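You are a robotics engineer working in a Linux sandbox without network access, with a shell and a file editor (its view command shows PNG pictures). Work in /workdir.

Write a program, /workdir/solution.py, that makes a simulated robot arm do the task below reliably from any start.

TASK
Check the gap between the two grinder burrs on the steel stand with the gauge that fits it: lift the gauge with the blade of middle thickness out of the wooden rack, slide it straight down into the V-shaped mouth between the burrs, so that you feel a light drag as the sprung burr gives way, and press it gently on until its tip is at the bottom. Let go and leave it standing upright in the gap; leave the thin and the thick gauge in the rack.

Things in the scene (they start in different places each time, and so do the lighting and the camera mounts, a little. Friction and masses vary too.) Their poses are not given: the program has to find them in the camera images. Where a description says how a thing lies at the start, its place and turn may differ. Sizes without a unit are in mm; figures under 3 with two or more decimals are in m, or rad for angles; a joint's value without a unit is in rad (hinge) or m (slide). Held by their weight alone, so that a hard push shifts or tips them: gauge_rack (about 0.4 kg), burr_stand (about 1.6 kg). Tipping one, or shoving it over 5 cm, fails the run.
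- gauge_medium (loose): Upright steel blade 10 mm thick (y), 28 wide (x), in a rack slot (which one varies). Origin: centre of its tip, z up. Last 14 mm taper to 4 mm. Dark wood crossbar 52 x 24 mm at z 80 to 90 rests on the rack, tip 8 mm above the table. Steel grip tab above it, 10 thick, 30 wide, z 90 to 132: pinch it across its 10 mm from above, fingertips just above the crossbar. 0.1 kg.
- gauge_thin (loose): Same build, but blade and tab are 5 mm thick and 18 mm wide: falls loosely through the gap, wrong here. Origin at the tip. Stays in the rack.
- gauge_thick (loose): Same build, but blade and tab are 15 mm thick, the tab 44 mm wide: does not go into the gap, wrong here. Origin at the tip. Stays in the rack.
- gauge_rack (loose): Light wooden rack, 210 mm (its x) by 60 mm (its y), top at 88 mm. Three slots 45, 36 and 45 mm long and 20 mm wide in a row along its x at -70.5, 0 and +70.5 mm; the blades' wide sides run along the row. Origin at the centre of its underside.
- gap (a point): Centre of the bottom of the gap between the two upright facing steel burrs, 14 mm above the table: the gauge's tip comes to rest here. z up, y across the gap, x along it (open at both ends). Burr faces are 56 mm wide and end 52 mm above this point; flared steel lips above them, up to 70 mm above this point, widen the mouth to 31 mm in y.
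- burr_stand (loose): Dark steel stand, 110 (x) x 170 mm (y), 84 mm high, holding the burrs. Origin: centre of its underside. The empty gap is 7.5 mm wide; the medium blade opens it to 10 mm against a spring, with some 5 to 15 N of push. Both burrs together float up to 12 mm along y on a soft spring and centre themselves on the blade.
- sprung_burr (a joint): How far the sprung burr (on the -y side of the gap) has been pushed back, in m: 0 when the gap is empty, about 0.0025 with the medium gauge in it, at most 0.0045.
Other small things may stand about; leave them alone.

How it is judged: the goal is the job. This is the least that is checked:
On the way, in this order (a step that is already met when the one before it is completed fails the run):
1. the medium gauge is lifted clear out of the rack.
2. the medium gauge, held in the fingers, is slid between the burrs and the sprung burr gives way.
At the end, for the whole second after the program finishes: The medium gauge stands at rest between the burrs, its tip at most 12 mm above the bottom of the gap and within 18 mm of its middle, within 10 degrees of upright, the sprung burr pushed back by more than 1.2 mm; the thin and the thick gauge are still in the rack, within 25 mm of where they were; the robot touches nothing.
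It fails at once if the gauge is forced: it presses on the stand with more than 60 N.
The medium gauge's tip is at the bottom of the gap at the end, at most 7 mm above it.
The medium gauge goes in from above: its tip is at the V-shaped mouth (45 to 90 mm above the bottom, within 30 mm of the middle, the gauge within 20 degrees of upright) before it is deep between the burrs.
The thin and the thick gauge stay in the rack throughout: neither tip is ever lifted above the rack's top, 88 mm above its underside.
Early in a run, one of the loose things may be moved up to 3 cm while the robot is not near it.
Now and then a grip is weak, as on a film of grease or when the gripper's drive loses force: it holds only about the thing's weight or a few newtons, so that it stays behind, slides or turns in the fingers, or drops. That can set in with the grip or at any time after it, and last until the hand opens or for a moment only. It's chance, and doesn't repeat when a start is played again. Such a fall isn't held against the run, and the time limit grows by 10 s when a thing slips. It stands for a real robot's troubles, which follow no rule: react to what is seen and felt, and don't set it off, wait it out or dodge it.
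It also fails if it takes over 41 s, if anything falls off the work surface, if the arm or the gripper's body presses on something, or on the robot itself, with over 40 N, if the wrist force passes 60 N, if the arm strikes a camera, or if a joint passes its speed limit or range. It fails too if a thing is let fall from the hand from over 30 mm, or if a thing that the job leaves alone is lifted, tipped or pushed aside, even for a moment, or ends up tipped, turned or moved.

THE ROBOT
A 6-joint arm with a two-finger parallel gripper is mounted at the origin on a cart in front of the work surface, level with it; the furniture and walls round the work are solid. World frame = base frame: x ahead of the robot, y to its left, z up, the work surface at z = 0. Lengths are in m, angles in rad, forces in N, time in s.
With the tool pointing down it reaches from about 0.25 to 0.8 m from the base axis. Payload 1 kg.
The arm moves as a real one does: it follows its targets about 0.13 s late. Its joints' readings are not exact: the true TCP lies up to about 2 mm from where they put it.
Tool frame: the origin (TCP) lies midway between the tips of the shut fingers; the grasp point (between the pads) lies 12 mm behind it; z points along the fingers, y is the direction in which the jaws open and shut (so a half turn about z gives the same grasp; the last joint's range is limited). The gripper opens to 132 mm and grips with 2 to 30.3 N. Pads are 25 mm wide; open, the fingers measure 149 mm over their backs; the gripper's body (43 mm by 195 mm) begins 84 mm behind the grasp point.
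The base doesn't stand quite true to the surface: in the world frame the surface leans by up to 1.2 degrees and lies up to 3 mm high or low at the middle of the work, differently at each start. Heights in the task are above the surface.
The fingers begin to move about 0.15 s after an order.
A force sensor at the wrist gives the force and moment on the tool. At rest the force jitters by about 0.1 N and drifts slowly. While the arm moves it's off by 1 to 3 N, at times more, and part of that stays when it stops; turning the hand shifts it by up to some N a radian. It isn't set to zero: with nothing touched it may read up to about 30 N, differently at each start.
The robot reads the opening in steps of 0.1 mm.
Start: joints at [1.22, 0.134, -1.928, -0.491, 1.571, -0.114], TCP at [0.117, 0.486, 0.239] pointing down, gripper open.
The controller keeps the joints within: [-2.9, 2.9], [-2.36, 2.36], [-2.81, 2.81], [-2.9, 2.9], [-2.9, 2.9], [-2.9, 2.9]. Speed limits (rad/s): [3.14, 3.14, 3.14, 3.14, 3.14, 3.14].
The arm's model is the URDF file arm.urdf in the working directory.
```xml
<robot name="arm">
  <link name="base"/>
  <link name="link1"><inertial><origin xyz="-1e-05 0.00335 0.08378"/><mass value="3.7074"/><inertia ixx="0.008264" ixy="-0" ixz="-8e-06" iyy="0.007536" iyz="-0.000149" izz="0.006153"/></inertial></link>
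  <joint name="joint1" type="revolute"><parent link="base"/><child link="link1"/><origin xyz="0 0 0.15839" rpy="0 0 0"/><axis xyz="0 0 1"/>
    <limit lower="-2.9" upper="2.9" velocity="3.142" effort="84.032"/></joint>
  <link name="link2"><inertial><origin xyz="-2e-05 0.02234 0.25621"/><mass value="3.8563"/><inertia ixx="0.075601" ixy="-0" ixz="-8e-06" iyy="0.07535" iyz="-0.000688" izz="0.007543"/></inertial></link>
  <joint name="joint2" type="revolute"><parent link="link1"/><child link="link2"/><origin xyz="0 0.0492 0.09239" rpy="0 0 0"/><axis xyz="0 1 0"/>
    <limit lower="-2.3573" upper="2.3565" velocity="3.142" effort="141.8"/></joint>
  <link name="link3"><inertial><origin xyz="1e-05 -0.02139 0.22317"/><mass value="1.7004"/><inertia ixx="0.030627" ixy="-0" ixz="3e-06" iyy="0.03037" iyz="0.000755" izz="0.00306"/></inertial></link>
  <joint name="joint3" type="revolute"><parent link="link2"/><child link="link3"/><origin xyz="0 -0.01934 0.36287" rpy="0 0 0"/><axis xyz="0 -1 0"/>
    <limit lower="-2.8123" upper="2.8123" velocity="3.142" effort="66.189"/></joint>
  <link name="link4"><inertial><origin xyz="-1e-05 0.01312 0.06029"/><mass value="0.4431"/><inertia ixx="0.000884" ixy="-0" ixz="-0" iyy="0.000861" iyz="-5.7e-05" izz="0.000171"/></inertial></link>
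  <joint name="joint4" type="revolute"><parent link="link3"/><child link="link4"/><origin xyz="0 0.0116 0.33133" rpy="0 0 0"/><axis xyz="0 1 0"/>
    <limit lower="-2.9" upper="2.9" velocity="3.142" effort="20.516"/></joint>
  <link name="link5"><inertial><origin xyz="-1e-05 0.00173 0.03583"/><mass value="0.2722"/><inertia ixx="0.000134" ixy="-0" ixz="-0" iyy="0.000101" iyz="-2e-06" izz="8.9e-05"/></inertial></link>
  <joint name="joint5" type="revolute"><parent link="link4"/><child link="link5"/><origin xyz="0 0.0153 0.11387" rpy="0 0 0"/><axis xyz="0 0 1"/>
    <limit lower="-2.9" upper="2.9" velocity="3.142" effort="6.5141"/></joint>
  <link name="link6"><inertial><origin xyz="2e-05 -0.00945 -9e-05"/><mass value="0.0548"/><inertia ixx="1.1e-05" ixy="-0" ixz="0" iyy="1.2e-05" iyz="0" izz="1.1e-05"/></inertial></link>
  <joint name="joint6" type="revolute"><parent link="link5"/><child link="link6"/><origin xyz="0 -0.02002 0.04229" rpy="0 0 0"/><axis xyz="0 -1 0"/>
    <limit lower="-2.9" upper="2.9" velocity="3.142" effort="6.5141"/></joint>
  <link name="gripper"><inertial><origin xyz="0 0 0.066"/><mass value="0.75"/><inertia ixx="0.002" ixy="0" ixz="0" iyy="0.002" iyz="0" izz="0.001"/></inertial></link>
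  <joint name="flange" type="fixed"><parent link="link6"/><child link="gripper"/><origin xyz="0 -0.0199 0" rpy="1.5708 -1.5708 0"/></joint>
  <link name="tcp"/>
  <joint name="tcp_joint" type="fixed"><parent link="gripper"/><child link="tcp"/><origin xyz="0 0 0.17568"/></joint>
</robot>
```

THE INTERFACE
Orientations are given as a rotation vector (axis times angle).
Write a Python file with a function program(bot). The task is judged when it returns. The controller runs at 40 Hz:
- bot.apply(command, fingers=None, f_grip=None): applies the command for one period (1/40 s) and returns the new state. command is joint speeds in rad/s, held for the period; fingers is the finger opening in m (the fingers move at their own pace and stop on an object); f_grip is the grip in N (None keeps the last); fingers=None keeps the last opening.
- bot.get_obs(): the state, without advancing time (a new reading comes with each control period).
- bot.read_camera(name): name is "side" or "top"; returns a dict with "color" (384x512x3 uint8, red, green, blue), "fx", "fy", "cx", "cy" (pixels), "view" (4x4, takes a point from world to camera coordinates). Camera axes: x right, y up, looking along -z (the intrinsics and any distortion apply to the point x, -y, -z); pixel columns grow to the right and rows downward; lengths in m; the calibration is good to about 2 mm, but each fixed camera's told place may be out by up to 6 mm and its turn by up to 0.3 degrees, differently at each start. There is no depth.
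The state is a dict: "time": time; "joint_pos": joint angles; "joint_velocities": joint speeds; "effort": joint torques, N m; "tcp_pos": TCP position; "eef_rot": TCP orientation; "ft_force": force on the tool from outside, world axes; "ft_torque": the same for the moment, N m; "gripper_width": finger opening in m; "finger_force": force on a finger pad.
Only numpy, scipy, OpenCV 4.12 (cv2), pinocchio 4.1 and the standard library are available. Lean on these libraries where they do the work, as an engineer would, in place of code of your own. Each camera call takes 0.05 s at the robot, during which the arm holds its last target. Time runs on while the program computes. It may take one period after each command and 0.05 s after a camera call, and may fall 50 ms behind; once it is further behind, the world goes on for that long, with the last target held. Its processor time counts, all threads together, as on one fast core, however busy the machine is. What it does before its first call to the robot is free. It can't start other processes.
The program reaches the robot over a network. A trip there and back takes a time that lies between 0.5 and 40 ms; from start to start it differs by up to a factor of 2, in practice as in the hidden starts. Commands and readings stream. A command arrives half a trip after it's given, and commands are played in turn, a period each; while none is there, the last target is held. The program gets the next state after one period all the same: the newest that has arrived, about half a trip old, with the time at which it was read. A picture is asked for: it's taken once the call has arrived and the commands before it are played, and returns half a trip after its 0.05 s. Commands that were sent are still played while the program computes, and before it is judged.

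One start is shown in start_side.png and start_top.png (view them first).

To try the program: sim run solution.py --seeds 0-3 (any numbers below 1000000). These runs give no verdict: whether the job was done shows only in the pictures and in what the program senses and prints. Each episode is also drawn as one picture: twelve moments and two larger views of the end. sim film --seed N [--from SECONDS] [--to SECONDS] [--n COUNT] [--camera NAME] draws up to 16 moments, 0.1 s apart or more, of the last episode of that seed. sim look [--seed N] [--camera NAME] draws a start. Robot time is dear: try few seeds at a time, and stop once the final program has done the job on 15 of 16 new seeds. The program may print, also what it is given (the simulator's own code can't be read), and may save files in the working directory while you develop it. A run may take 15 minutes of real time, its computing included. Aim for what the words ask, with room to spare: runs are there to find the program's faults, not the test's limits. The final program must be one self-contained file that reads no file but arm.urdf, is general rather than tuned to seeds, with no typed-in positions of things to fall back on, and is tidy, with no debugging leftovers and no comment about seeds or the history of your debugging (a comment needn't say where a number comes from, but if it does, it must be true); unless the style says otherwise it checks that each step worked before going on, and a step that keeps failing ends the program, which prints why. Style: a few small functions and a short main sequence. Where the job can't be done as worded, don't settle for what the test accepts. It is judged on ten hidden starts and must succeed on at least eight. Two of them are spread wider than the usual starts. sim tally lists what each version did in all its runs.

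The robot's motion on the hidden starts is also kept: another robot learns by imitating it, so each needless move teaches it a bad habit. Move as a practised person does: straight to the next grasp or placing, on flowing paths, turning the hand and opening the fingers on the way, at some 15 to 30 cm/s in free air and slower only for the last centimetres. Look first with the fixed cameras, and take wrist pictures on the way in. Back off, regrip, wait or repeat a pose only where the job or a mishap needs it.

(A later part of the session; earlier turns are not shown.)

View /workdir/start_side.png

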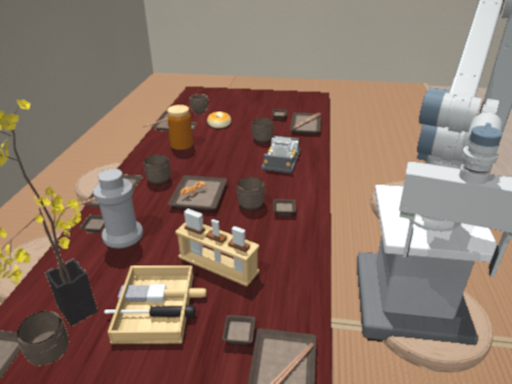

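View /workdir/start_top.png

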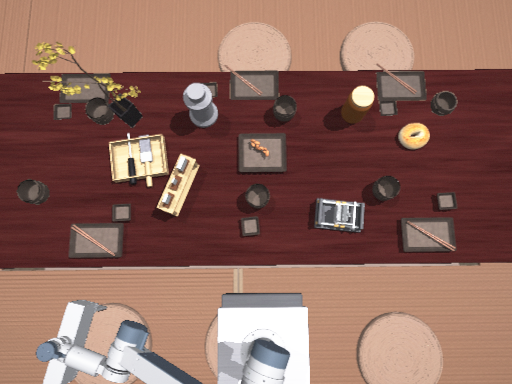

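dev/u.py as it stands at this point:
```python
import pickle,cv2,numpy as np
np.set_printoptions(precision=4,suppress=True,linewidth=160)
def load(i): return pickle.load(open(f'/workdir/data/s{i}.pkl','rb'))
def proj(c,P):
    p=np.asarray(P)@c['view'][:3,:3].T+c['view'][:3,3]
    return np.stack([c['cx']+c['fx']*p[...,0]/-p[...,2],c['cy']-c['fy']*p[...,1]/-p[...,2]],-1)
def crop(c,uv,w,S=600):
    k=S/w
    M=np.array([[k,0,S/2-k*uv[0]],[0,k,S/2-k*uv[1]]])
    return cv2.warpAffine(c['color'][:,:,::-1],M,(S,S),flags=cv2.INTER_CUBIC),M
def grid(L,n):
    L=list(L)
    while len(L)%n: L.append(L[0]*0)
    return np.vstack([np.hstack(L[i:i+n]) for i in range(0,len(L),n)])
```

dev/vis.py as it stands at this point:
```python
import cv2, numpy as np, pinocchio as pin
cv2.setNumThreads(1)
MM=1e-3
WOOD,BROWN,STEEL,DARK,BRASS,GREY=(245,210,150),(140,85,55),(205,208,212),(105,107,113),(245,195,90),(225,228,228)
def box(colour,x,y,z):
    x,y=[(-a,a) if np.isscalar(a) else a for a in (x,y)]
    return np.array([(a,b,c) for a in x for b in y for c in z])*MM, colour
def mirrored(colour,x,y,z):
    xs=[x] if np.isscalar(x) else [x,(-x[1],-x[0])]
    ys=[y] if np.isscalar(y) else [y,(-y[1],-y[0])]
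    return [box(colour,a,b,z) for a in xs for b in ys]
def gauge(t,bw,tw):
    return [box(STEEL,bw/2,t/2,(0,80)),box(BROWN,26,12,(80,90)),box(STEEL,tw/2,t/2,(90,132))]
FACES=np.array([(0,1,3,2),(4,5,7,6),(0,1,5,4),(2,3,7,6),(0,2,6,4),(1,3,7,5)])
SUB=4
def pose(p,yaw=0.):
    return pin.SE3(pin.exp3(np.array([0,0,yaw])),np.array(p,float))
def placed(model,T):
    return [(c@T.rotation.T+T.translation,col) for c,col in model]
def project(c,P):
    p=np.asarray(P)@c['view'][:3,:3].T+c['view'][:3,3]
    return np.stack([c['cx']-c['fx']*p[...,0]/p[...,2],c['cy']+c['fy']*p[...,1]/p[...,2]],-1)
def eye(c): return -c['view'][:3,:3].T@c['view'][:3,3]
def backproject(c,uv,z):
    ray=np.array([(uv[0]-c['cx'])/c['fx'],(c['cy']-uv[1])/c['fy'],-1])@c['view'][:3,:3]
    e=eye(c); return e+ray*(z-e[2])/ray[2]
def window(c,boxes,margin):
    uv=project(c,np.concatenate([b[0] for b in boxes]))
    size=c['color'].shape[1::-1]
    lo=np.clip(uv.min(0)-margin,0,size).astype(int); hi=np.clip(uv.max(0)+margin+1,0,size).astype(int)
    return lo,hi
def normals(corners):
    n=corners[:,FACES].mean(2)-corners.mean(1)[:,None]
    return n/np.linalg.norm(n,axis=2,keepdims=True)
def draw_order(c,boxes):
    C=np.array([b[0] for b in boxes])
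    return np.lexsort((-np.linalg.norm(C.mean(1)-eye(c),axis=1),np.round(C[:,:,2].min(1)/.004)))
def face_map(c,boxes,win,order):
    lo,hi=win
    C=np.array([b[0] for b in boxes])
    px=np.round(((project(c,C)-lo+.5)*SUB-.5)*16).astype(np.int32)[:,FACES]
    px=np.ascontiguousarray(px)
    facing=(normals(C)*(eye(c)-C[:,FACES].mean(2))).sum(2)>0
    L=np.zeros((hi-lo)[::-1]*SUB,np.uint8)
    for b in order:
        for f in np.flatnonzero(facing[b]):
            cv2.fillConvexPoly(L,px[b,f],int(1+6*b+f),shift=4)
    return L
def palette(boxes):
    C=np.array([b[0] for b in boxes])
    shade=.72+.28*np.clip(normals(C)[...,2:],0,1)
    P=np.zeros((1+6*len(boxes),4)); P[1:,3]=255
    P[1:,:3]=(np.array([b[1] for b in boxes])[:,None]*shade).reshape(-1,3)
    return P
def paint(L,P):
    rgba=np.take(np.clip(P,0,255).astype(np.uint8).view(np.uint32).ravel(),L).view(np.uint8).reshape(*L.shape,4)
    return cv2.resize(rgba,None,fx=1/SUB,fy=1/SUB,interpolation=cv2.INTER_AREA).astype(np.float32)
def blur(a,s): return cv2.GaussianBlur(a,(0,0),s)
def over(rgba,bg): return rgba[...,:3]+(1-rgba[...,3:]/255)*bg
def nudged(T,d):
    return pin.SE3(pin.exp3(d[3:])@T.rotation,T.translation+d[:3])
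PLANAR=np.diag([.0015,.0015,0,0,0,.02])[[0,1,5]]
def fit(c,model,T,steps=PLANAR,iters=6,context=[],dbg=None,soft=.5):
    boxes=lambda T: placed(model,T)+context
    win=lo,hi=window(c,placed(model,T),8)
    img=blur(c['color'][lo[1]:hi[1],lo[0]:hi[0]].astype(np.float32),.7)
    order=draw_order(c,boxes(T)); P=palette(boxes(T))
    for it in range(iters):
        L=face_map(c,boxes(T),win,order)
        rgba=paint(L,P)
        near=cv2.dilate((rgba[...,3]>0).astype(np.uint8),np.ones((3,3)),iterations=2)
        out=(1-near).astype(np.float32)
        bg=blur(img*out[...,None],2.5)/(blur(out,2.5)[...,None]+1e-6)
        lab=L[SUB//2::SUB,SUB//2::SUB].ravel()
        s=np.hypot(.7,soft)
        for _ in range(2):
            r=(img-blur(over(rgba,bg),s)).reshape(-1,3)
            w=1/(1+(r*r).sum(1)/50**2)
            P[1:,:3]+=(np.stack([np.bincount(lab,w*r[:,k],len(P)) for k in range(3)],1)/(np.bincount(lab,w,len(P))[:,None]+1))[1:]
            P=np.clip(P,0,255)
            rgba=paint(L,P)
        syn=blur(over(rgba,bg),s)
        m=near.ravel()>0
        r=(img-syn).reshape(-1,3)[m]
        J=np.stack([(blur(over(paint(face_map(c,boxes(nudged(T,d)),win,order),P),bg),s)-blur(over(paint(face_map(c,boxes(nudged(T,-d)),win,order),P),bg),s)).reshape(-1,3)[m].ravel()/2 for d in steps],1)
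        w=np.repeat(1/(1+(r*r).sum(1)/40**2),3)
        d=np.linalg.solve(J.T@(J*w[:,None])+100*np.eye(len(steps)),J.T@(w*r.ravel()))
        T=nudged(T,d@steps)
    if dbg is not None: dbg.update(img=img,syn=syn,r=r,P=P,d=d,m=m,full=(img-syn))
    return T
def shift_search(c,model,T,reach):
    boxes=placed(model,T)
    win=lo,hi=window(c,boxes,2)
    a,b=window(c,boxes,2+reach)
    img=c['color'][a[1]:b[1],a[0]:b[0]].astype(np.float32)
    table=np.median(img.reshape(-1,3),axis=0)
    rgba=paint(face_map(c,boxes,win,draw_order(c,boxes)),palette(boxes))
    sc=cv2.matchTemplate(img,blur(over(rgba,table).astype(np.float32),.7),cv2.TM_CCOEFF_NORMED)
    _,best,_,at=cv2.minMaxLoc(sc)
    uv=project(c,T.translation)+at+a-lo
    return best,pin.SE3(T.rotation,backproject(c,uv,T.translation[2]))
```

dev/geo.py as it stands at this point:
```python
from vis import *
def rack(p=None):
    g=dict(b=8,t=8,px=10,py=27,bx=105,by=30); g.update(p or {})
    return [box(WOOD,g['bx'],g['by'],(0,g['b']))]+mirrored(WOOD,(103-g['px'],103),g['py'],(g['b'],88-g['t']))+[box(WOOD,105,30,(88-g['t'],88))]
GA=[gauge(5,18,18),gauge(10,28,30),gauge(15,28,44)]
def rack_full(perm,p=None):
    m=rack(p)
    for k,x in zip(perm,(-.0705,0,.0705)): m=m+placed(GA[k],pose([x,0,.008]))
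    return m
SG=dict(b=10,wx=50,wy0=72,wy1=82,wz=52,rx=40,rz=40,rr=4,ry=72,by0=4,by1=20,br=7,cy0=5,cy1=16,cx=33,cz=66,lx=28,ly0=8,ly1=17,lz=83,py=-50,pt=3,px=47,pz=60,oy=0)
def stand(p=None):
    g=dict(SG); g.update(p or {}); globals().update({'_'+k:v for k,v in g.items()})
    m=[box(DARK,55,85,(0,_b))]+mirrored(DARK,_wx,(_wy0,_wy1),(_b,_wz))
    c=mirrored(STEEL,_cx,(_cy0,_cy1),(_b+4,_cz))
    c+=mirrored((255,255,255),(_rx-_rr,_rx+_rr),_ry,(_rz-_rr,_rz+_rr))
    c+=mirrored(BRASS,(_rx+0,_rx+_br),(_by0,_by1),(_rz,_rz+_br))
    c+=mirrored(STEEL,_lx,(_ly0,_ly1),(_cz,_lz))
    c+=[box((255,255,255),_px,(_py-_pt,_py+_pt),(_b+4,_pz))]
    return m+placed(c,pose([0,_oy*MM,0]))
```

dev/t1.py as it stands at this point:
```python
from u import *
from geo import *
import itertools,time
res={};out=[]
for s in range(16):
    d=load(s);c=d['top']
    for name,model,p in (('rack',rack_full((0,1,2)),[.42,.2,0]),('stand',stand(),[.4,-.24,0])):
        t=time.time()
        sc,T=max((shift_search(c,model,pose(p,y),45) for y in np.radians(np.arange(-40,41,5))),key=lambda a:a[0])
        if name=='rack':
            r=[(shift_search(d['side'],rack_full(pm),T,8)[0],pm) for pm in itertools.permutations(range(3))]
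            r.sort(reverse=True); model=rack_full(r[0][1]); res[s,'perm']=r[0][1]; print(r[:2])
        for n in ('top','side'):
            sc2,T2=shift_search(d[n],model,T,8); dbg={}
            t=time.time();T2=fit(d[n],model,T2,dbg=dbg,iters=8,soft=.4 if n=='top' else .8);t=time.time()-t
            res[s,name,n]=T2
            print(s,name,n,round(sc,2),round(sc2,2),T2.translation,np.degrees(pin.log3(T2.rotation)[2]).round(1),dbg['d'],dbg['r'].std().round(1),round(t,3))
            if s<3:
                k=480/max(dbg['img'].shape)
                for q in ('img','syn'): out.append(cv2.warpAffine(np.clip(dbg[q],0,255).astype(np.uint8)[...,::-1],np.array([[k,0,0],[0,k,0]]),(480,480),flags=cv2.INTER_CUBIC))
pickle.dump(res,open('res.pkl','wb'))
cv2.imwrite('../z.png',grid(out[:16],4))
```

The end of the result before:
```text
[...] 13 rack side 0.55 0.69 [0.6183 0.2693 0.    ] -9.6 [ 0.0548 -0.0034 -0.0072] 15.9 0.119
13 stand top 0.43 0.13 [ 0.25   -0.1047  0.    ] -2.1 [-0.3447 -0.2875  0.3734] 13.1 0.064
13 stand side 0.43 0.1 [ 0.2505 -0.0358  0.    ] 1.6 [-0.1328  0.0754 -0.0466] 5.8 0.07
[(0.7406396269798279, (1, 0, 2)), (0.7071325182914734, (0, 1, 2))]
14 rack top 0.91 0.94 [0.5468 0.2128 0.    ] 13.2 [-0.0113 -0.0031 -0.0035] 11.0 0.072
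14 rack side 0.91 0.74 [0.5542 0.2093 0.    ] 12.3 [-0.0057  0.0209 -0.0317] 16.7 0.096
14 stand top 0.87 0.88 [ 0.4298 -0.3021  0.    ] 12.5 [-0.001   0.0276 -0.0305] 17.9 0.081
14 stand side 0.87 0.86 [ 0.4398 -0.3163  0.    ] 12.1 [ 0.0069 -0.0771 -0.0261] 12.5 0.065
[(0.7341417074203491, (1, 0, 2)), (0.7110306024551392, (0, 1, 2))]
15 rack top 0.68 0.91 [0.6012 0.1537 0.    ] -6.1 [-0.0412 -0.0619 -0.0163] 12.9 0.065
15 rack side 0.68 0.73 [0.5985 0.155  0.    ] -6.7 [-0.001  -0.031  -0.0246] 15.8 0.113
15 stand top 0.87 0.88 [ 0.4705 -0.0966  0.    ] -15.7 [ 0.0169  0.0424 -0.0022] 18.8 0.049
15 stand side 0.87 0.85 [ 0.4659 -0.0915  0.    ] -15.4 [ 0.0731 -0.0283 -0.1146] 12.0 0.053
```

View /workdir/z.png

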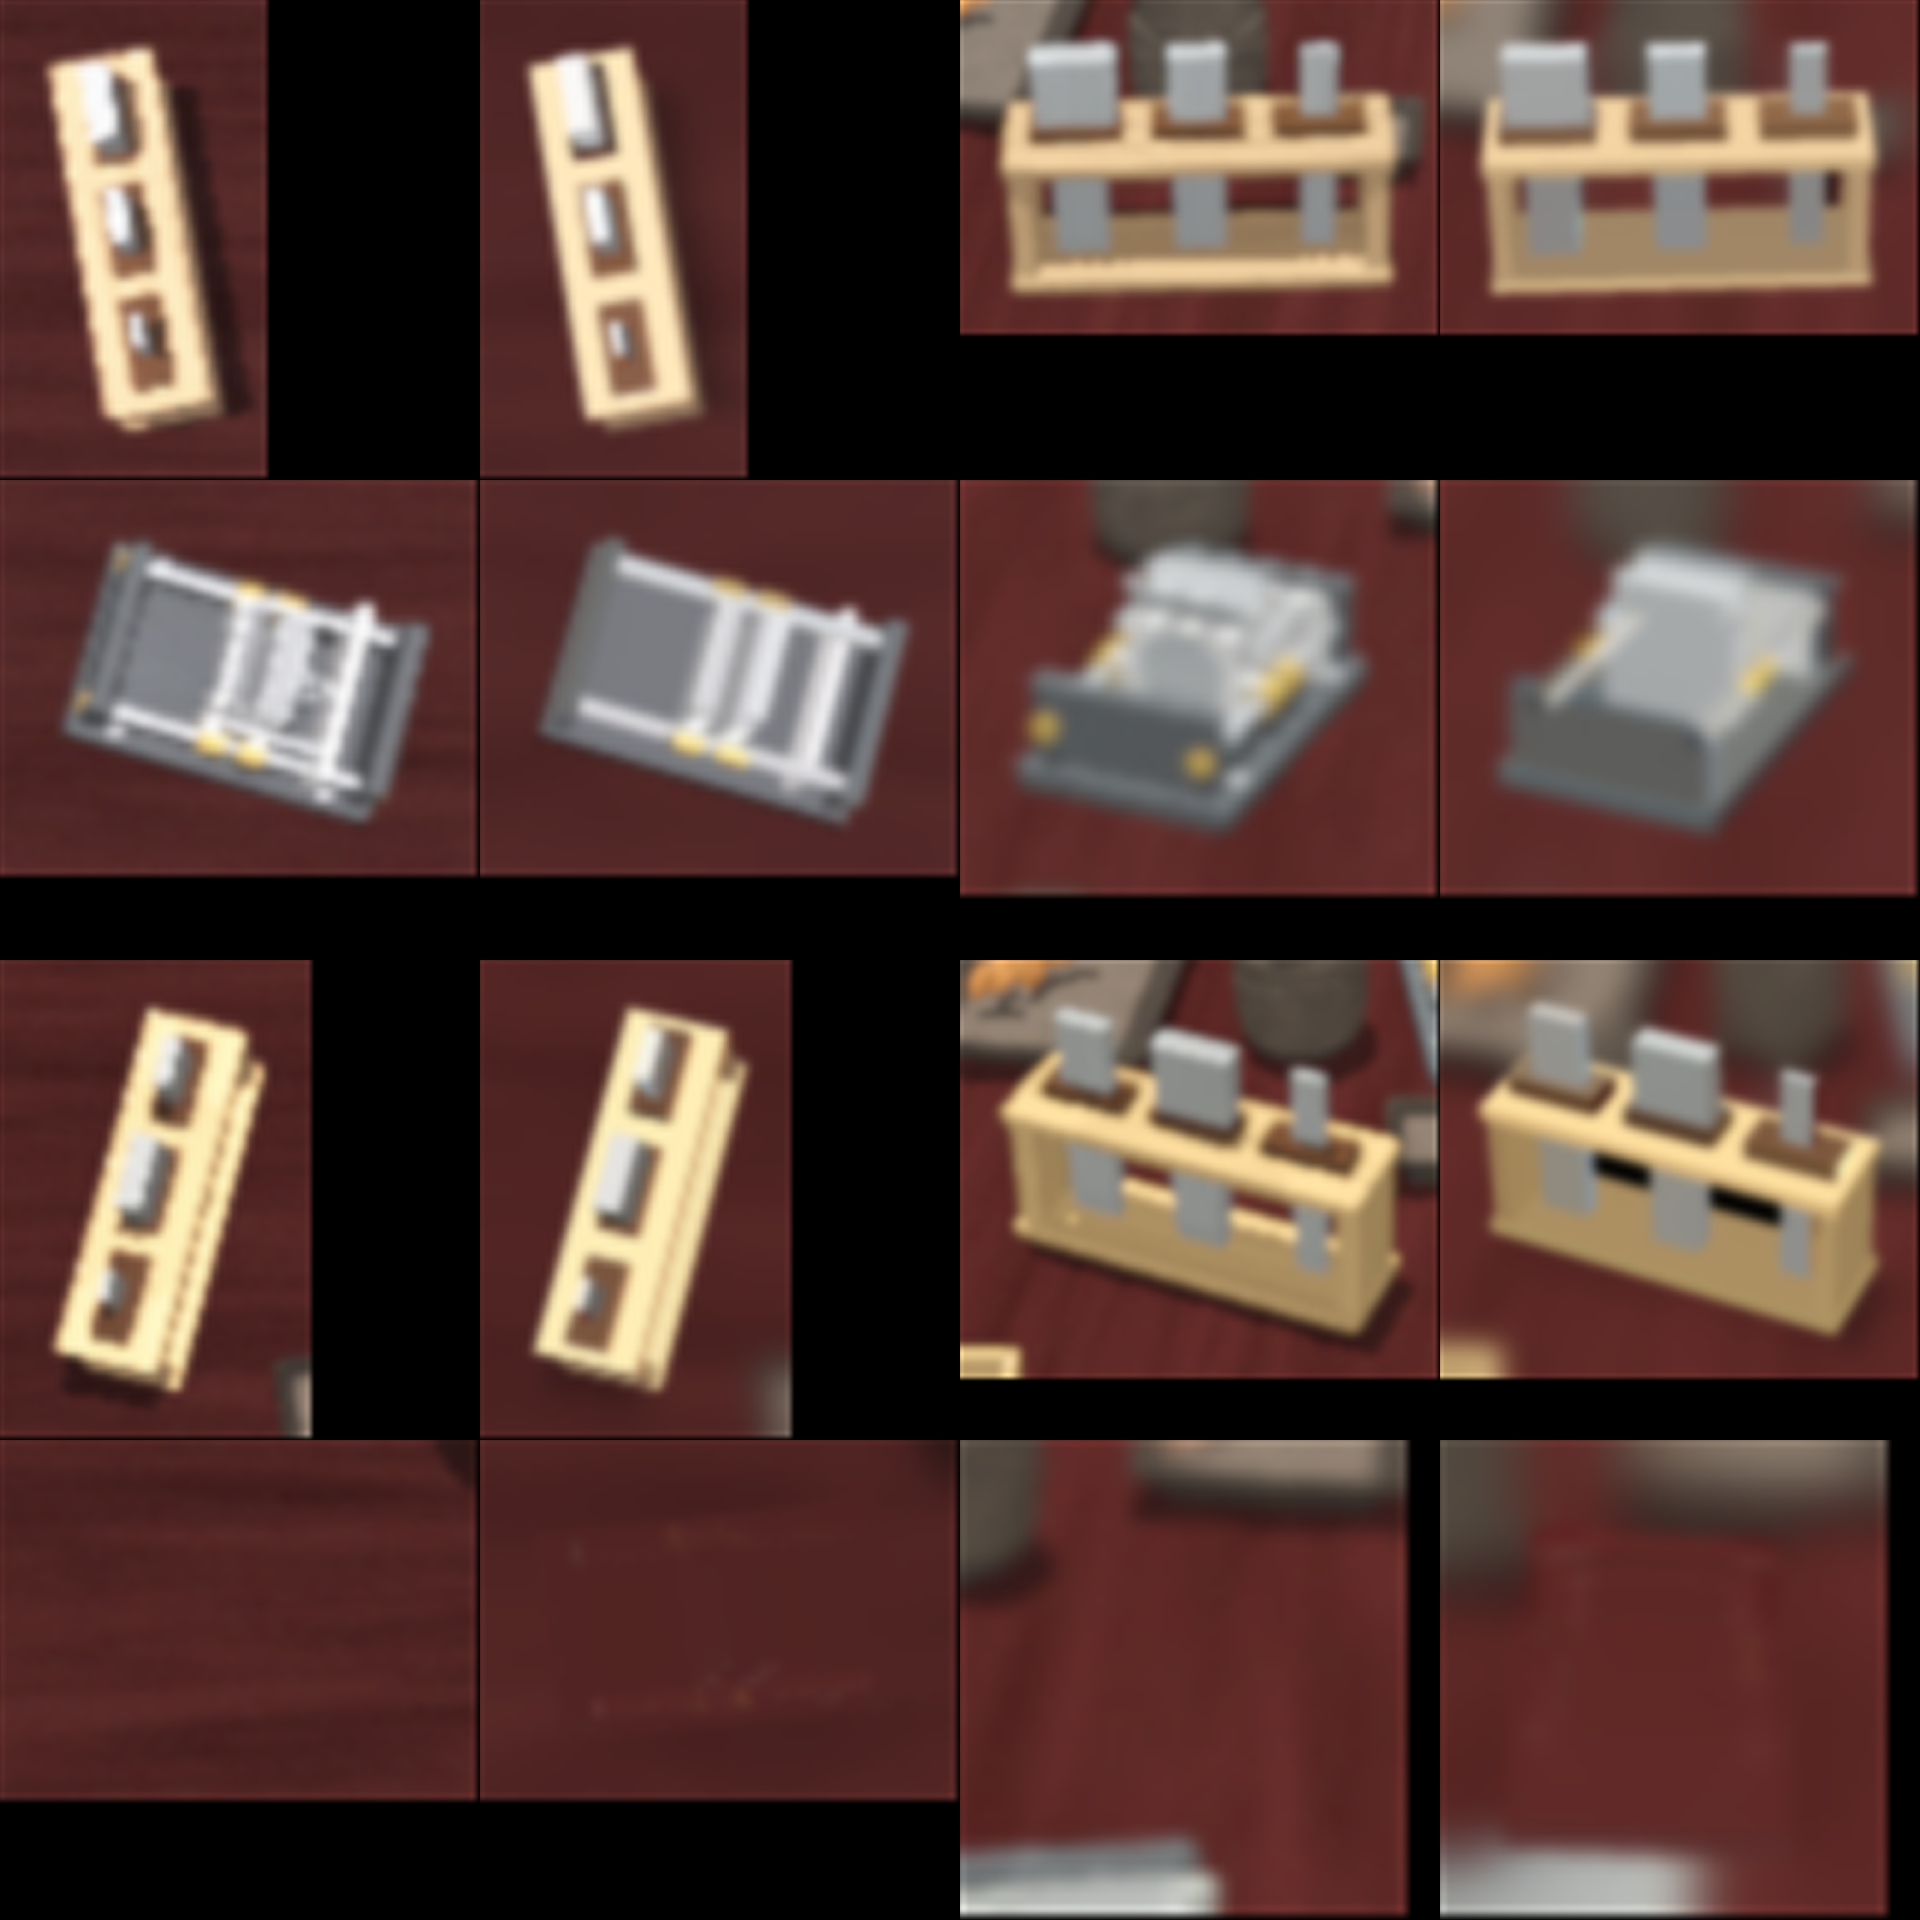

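```bash
cd /workdir/dev; python - <<'E'
s=open('vis.py').read()
a=s.index('def draw_order'); b=s.index('def face_map')
s=s[:a]+'''def draw_order(c,boxes):
    C=np.array([b[0] for b in boxes]); n=normals(C); level=(n*C[:,FACES[:,0]]).sum(2)
    beyond=(np.einsum('afk,bck->afbc',n,C).min(3)>level[...,None]-.002)
    facing=(n@eye(c)>level)[...,None]
    front=(beyond&facing).any(1)|(beyond&~facing).any(1).T
    covers=front&~front.T
    left,order=list(range(len(boxes))),[]
    while left:
        order.append(left.pop(covers[np.ix_(left,left)].sum(0).argmin()))
    return order
'''+s[b:]
s=s.replace("bg=blur(img*out[...,None],2.5)/(blur(out,2.5)[...,None]+1e-6)","bg=(blur(img*out[...,None],2.5)+1e-3*np.median(img[out>0],axis=0).astype(np.float32))/(blur(out,2.5)[...,None]+1e-3)")
s+='''
def candidates(c,model,turn):
    area=[box(WOOD,(200,850),700,(0,100))]
    a,b=window(c,area,0)
    img=cv2.pyrDown(c['color'][a[1]:b[1],a[0]:b[0]]).astype(np.float32)
    table=np.median(img.reshape(-1,3),axis=0)
    out=[]
    for yaw in np.radians(np.arange(-90,turn-90,10)):
        T=pose([.5,0,0],yaw); boxes=placed(model,T); win=lo,hi=window(c,boxes,3)
        rgba=paint(face_map(c,boxes,win,draw_order(c,boxes)),palette(boxes))
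        sc=cv2.matchTemplate(img,cv2.pyrDown(over(rgba,table).astype(np.float32)),cv2.TM_CCOEFF_NORMED)
        _,best,_,at=cv2.minMaxLoc(sc)
        mid=[.5,0,.05]
        p=backproject(c,project(c,mid)+2*np.array(at)+a-lo,.05)
        out.append((best,pose([p[0],p[1],0],yaw)))
    return sorted(out,key=lambda a:-a[0])
'''
open('vis.py','w').write(s)
s=open('geo.py').read()
s=s.replace("(-.0705,0,.0705)","(-.066,0,.066)").replace("g=dict(b=8,t=8,px=10,py=27,bx=105,by=30)","g=dict(RG)").replace("def rack(p","RG=dict(b=6,t=8,px=10,po=103,py=27,bx=105,by=30)\ndef rack(p").replace("(103-g['px'],103)","(g['po']-g['px'],g['po'])")
open('geo.py','w').write(s)
s=open('t1.py').read()
s=s.replace("sc,T=max((shift_search(c,model,pose(p,y),45) for y in np.radians(np.arange(-40,41,5))),key=lambda a:a[0])","cs=candidates(c,model,180);print('cand',[(round(a,2),b.translation[:2].round(2).tolist()) for a,b in cs[:4]],time.time()-t); sc,T=max((shift_search(c,model,T,6) for _,T in cs[:5]),key=lambda a:a[0])")
open('t1.py','w').write(s)
E
OMP_NUM_THREADS=1 python t1.py | grep -v '^\['; cat > t2.py <<'E'
from u import *
from geo import *
res=pickle.load(open('res.pkl','rb'))
out=[]
def avg(name,n,f):
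    A=0
    for s in range(16):
        d=load(s);T=res[s,name,n]
        P=f@T.rotation.T+T.translation
        uv=project(d[n],P).astype(np.float32)
        A=A+cv2.remap((d[n]['color']/2+d[n+'2']['color']/2).astype(np.float32),uv[...,0],uv[...,1],cv2.INTER_CUBIC)/16
    A=np.clip(A,0,255).astype(np.uint8)[...,::-1].copy()
    for k in range(0,800,40):
        for j in range(0,640,40): cv2.circle(A,(k,j),1 if (k!=400 and j!=320) else 2,(0,255,0),-1)
    return A
a,b=np.meshgrid((np.arange(800)-400)/4000,(np.arange(640)-320)/4000)
for z in (.04,.075): out.append(avg('stand','top',np.stack([-b,-a,0*a+z],-1)))
for y in (.082,.015): out.append(avg('stand','side',np.stack([-a,0*a+y,.04-b],-1)))
cv2.imwrite('../z2.png',grid(out,2))
E
python t2.py
```

View /workdir/z2.png

```text
cand [(0.94, [0.53, 0.18]), (0.73, [0.53, 0.18]), (0.63, [0.4, -0.61]), (0.62, [0.4, -0.61])] 0.12360882759094238
0 rack top 0.94 0.94 [0.5278 0.1737 0.    ] 10.8 [-0.022  -0.018   0.0081] 11.2 0.069
0 rack side 0.94 0.73 [0.5202 0.1785 0.    ] 11.2 [ 0.0152 -0.0586  0.0079] 19.3 0.107
cand [(0.92, [0.53, -0.28]), (0.86, [0.54, -0.28]), (0.79, [0.54, -0.29]), (0.76, [0.71, -0.0])] 0.11595296859741211
0 stand top 0.9 0.9 [ 0.5359 -0.2821  0.    ] -16.9 [-0.031   0.0065 -0.0111] 13.7 0.078
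0 stand side 0.9 0.91 [ 0.5296 -0.2689  0.    ] -16.3 [-0.0256  0.03   -0.0023] 10.9 0.072
cand [(0.82, [0.57, 0.23]), (0.74, [0.57, 0.23]), (0.66, [0.57, 0.22]), (0.61, [0.39, -0.6])] 0.1083223819732666
1 rack top 0.85 0.85 [0.5694 0.2288 0.    ] -14.5 [-0.0409  0.0124 -0.0165] 8.8 0.069
1 rack side 0.85 0.8 [0.5729 0.2206 0.    ] -13.8 [-0.0047 -0.0625 -0.0119] 13.4 0.108
cand [(0.9, [0.44, -0.03]), (0.89, [0.43, -0.03]), (0.77, [0.43, -0.03]), (0.74, [0.7, 0.0])] 0.09445834159851074
1 stand top 0.85 0.85 [ 0.4311 -0.0351  0.    ] 15.3 [-0.0119 -0.0145 -0.0139] 18.1 0.046
1 stand side 0.85 0.89 [ 0.4344 -0.0531  0.    ] 15.1 [ 0.0317 -0.1868 -0.0382] 9.2 0.049
cand [(0.83, [0.65, 0.24]), (0.75, [0.65, 0.24]), (0.62, [0.4, -0.6]), (0.59, [0.39, 0.61])] 0.11241984367370605
2 rack top 0.85 0.85 [0.6448 0.2373 0.    ] -10.4 [-0.0173  0.002  -0.0078] 21.5 0.07
2 rack side 0.85 0.87 [0.6434 0.243  0.    ] -10.7 [-0.0113 -0.0511  0.0042] 16.8 0.128
cand [(0.89, [0.4, -0.32]), (0.86, [0.4, -0.33]), (0.77, [0.72, -0.01]), (0.75, [0.71, -0.01])] 0.1267070770263672
2 stand top 0.85 0.85 [ 0.4032 -0.3242  0.    ] -13.9 [-0.0162  0.0163 -0.0074] 18.8 0.079
2 stand side 0.85 0.89 [ 0.4065 -0.3041  0.    ] -13.7 [ 0.0193 -0.2309 -0.1226] 13.3 0.073
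cand [(0.84, [0.46, 0.17]), (0.8, [0.46, 0.17]), (0.63, [0.4, -0.61]), (0.61, [0.39, -0.62])] 0.11625838279724121
3 rack top 0.78 0.79 [0.4555 0.1633 0.    ] 3.9 [-0.0044 -0.0507 -0.0356] 7.9 0.067
3 rack side 0.78 0.6 [0.4556 0.1657 0.    ] 2.0 [-0.0122 -0.0187  0.0073] 15.9 0.104
cand [(0.87, [0.5, -0.25]), (0.87, [0.5, -0.25]), (0.76, [0.71, -0.01]), (0.74, [0.5, -0.25])] 0.10999011993408203
3 stand top 0.85 0.85 [ 0.4975 -0.2516  0.    ] 3.0 [0.0339 0.009  0.039 ] 14.9 0.069
3 stand side 0.85 0.92 [ 0.4979 -0.2581  0.    ] 2.5 [ 0.0557 -0.0628 -0.0139] 8.5 0.063
cand [(0.89, [0.45, 0.22]), (0.72, [0.45, 0.21]), (0.61, [0.39, -0.61]), (0.6, [0.39, -0.61])] 0.11071991920471191
4 rack top 0.87 0.9 [0.4454 0.2088 0.    ] -8.3 [-0.008  -0.0523  0.0074] 9.1 0.05
4 rack side 0.87 0.81 [0.4508 0.2065 0.    ] -6.9 [-0.023   0.0029 -0.0098] 9.0 0.115
cand [(0.9, [0.48, -0.2]), (0.89, [0.48, -0.2]), (0.77, [0.7, -0.0]), (0.76, [0.49, -0.2])] 0.12127971649169922
4 stand top 0.84 0.84 [ 0.4826 -0.1999  0.    ] -14.5 [-0.0163  0.0102  0.0251] 14.7 0.076
4 stand side 0.84 0.88 [ 0.4915 -0.2079  0.    ] -13.9 [ 0.0175 -0.2363  0.096 ] 9.8 0.075
cand [(0.66, [0.55, 0.3]), (0.65, [0.54, 0.3]), (0.63, [0.39, -0.6]), (0.6, [0.39, -0.6])] 0.1183927059173584
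5 rack top 0.8 0.8 [0.5465 0.295  0.    ] -22.5 [-0.0074 -0.0297 -0.017 ] 9.0 0.081
5 rack side 0.8 0.82 [0.5473 0.2899 0.    ] -21.7 [ 0.0281 -0.0128 -0.0116] 11.8 0.131
cand [(0.87, [0.59, -0.29]), (0.78, [0.59, -0.29]), (0.76, [0.71, -0.0]), (0.76, [0.58, -0.29])] 0.11152386665344238
5 stand top 0.81 0.81 [ 0.5877 -0.2888  0.    ] -7.5 [0.0251 0.0836 0.012 ] 18.6 0.07
5 stand side 0.81 0.87 [ 0.5922 -0.2834  0.    ] -7.4 [ 0.0121 -0.033   0.0218] 9.9 0.067
cand [(0.83, [0.49, 0.24]), (0.66, [0.49, 0.24]), (0.63, [0.48, 0.24]), (0.62, [0.4, -0.62])] 0.08255529403686523
6 rack top 0.92 0.94 [0.4856 0.2314 0.    ] 9.1 [-0.0176 -0.0233 -0.0035] 7.9 0.047
6 rack side 0.92 0.79 [0.4862 0.2289 0.    ] 9.6 [ 0.0015  0.0021 -0.002 ] 13.9 0.066
cand [(0.85, [0.53, -0.32]), (0.85, [0.53, -0.32]), (0.76, [0.71, -0.01]), (0.72, [0.7, 0.4])] 0.07695364952087402
6 stand top 0.79 0.79 [ 0.5306 -0.3247  0.    ] -4.1 [0.0443 0.0457 0.0113] 15.7 0.045
6 stand side 0.79 0.9 [ 0.5287 -0.33    0.    ] -3.2 [ 0.0463 -0.1206  0.0264] 8.4 0.042
cand [(0.81, [0.52, 0.26]), (0.76, [0.53, 0.26]), (0.62, [0.53, 0.26]), (0.62, [0.4, -0.61])] 0.07602906227111816
7 rack top 0.88 0.89 [0.5222 0.2567 0.    ] -0.5 [ 0.0019 -0.029   0.0037] 10.5 0.04
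7 rack side 0.88 0.78 [0.5232 0.2498 0.    ] -1.3 [ 0.0062 -0.007  -0.0016] 8.4 0.127
cand [(0.87, [0.42, -0.23]), (0.8, [0.41, -0.23]), (0.76, [0.71, -0.01]), (0.76, [0.71, -0.01])] 0.12985682487487793
7 stand top 0.87 0.87 [ 0.4115 -0.2336  0.    ] -9.4 [ 0.0068  0.0031 -0.0036] 16.9 0.074
7 stand side 0.87 0.9 [ 0.4109 -0.2329  0.    ] -9.7 [ 0.0258 -0.0162 -0.0423] 9.0 0.074
cand [(0.92, [0.5, 0.09]), (0.74, [0.5, 0.09]), (0.72, [0.5, 0.09]), (0.63, [0.39, 0.6])] 0.13269495964050293
8 rack top 0.89 0.93 [0.5006 0.0912 0.    ] -29.3 [-0.0242 -0.0121 -0.0019] 7.3 0.062
8 rack side 0.89 0.82 [0.5    0.0777 0.    ] -29.2 [-0.0499 -0.0421  0.0171] 8.8 0.093
cand [(0.93, [0.47, -0.18]), (0.85, [0.47, -0.18]), (0.79, [0.47, -0.18]), (0.73, [0.47, -0.18])] 0.1345689296722412
8 stand top 0.92 0.92 [ 0.4732 -0.1782  0.    ] 10.0 [-0.027  -0.0149  0.0011] 14.5 0.076
8 stand side 0.92 0.76 [ 0.4729 -0.2004  0.    ] 10.0 [ 0.0041 -0.0173  0.0185] 16.8 0.061
cand [(0.83, [0.66, 0.17]), (0.78, [0.66, 0.17]), (0.63, [0.4, -0.61]), (0.63, [0.4, -0.6])] 0.1163947582244873
9 rack top 0.83 0.83 [0.652 0.165 0.   ] -3.2 [ 0.0051 -0.0314 -0.035 ] 9.9 0.053
9 rack side 0.83 0.8 [0.6433 0.185  0.    ] -2.1 [-0.0068  0.0343 -0.0111] 11.1 0.085
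cand [(0.91, [0.58, -0.24]), (0.81, [0.58, -0.24]), (0.77, [0.71, -0.0]), (0.77, [0.71, -0.01])] 0.08945202827453613
9 stand top 0.88 0.87 [ 0.5807 -0.2369  0.    ] 9.5 [0.0348 0.0077 0.0274] 16.9 0.059
9 stand side 0.88 0.93 [ 0.5762 -0.2205  0.    ] 10.1 [-0.0136  0.0281  0.0278] 9.5 0.039
cand [(0.87, [0.49, 0.3]), (0.83, [0.49, 0.3]), (0.62, [0.39, -0.6]), (0.61, [0.49, 0.3])] 0.11633753776550293
10 rack top 0.86 0.87 [0.4867 0.2984 0.    ] 24.9 [-0.0138 -0.0242 -0.0289] 6.9 0.077
10 rack side 0.86 0.81 [0.4866 0.2984 0.    ] 25.7 [ 0.0016  0.0033 -0.0103] 8.8 0.102
cand [(0.9, [0.51, -0.29]), (0.84, [0.51, -0.29]), (0.75, [0.71, -0.0]), (0.74, [0.71, -0.0])] 0.0726158618927002
10 stand top 0.88 0.88 [ 0.5129 -0.2923  0.    ] -12.1 [-0.0153 -0.009  -0.0097] 17.0 0.04
10 stand side 0.88 0.92 [ 0.5141 -0.2873  0.    ] -11.3 [ 0.0714 -0.1968 -0.0859] 8.2 0.038
cand [(0.83, [0.5, 0.23]), (0.81, [0.5, 0.23]), (0.64, [0.39, -0.61]), (0.63, [0.39, -0.6])] 0.0738523006439209
11 rack top 0.93 0.92 [0.4954 0.2262 0.    ] -11.4 [-0.0134 -0.0009  0.002 ] 18.0 0.042
11 rack side 0.93 0.86 [0.5123 0.2317 0.    ] -12.2 [-0.0136 -0.0656  0.0062] 10.3 0.073
cand [(0.91, [0.41, -0.14]), (0.87, [0.41, -0.13]), (0.76, [0.41, -0.14]), (0.76, [0.7, -0.0])] 0.0735018253326416
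11 stand top 0.87 0.87 [ 0.4111 -0.1353  0.    ] -15.8 [ 0.0299 -0.0709  0.0818] 15.9 0.045
11 stand side 0.87 0.84 [ 0.4276 -0.1408  0.    ] -15.3 [ 0.0309 -0.1105  0.0262] 9.2 0.043
cand [(0.8, [0.42, 0.31]), (0.65, [0.42, 0.3]), (0.65, [0.42, 0.31]), (0.64, [0.4, -0.6])] 0.07043313980102539
12 rack top 0.92 0.93 [0.4161 0.3012 0.    ] 8.9 [ 0.0008 -0.004   0.0072] 16.3 0.039
12 rack side 0.92 0.73 [0.4166 0.3034 0.    ] 8.5 [-0.0114  0.0537 -0.0101] 19.6 0.066
cand [(0.9, [0.42, -0.24]), (0.84, [0.42, -0.24]), (0.76, [0.71, -0.01]), (0.76, [0.71, -0.0])] 0.06900358200073242
12 stand top 0.89 0.89 [ 0.4203 -0.2379  0.    ] -11.1 [ 0.0169  0.0408 -0.0038] 16.8 0.04
12 stand side 0.89 0.92 [ 0.425  -0.2539  0.    ] -10.0 [ 0.0713 -0.1138 -0.0086] 11.7 0.037
cand [(0.83, [0.63, 0.28]), (0.71, [0.63, 0.28]), (0.61, [0.4, -0.61]), (0.59, [0.4, -0.6])] 0.07171034812927246
13 rack top 0.91 0.91 [0.6254 0.2757 0.    ] -10.3 [-0.0366 -0.0244 -0.0008] 10.6 0.041
13 rack side 0.91 0.74 [0.6185 0.2698 0.    ] -9.1 [ 0.0088 -0.036   0.0009] 9.9 0.077
cand [(0.87, [0.66, -0.26]), (0.78, [0.66, -0.26]), (0.77, [0.66, -0.26]), (0.76, [0.72, -0.0])] 0.07243061065673828
13 stand top 0.88 0.88 [ 0.6632 -0.2563  0.    ] -8.1 [0.0081 0.015  0.022 ] 16.1 0.039
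13 stand side 0.88 0.93 [ 0.6568 -0.2609  0.    ] -7.9 [ 0.0612 -0.2077  0.0261] 9.3 0.039
cand [(0.89, [0.55, 0.22]), (0.8, [0.55, 0.21]), (0.63, [0.4, -0.6]), (0.62, [0.39, -0.6])] 0.07352089881896973
14 rack top 0.88 0.9 [0.5474 0.2129 0.    ] 13.2 [-0.0357 -0.0207  0.0135] 7.3 0.039
14 rack side 0.88 0.73 [0.5541 0.2098 0.    ] 12.1 [ 0.0016 -0.003  -0.0021] 15.7 0.061
cand [(0.87, [0.43, -0.31]), (0.87, [0.43, -0.31]), (0.75, [0.71, 0.0]), (0.74, [0.71, 0.0])] 0.07284832000732422
14 stand top 0.87 0.87 [ 0.4298 -0.3016  0.    ] 12.6 [-0.009  -0.0051 -0.0123] 17.9 0.043
14 stand side 0.87 0.91 [ 0.4393 -0.314   0.    ] 11.6 [-0.0085  0.0447  0.0689] 10.6 0.034
cand [(0.87, [0.61, 0.15]), (0.66, [0.6, 0.16]), (0.66, [0.61, 0.15]), (0.62, [0.4, -0.6])] 0.07576179504394531
15 rack top 0.85 0.87 [0.6014 0.1536 0.    ] -6.2 [-0.0417 -0.0342  0.0226] 7.9 0.041
15 rack side 0.85 0.75 [ 0.5977  0.155  -0.    ] -6.4 [-0.0224  0.0262  0.0007] 11.8 0.068
cand [(0.89, [0.47, -0.1]), (0.88, [0.47, -0.09]), (0.77, [0.47, -0.1]), (0.75, [0.71, -0.0])] 0.07465362548828125
15 stand top 0.83 0.83 [ 0.4706 -0.0966  0.    ] -15.8 [0.0053 0.0495 0.0195] 18.8 0.045
15 stand side 0.83 0.83 [ 0.4665 -0.0902  0.    ] -16.1 [ 0.1173 -0.0318 -0.0275] 11.3 0.046
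```

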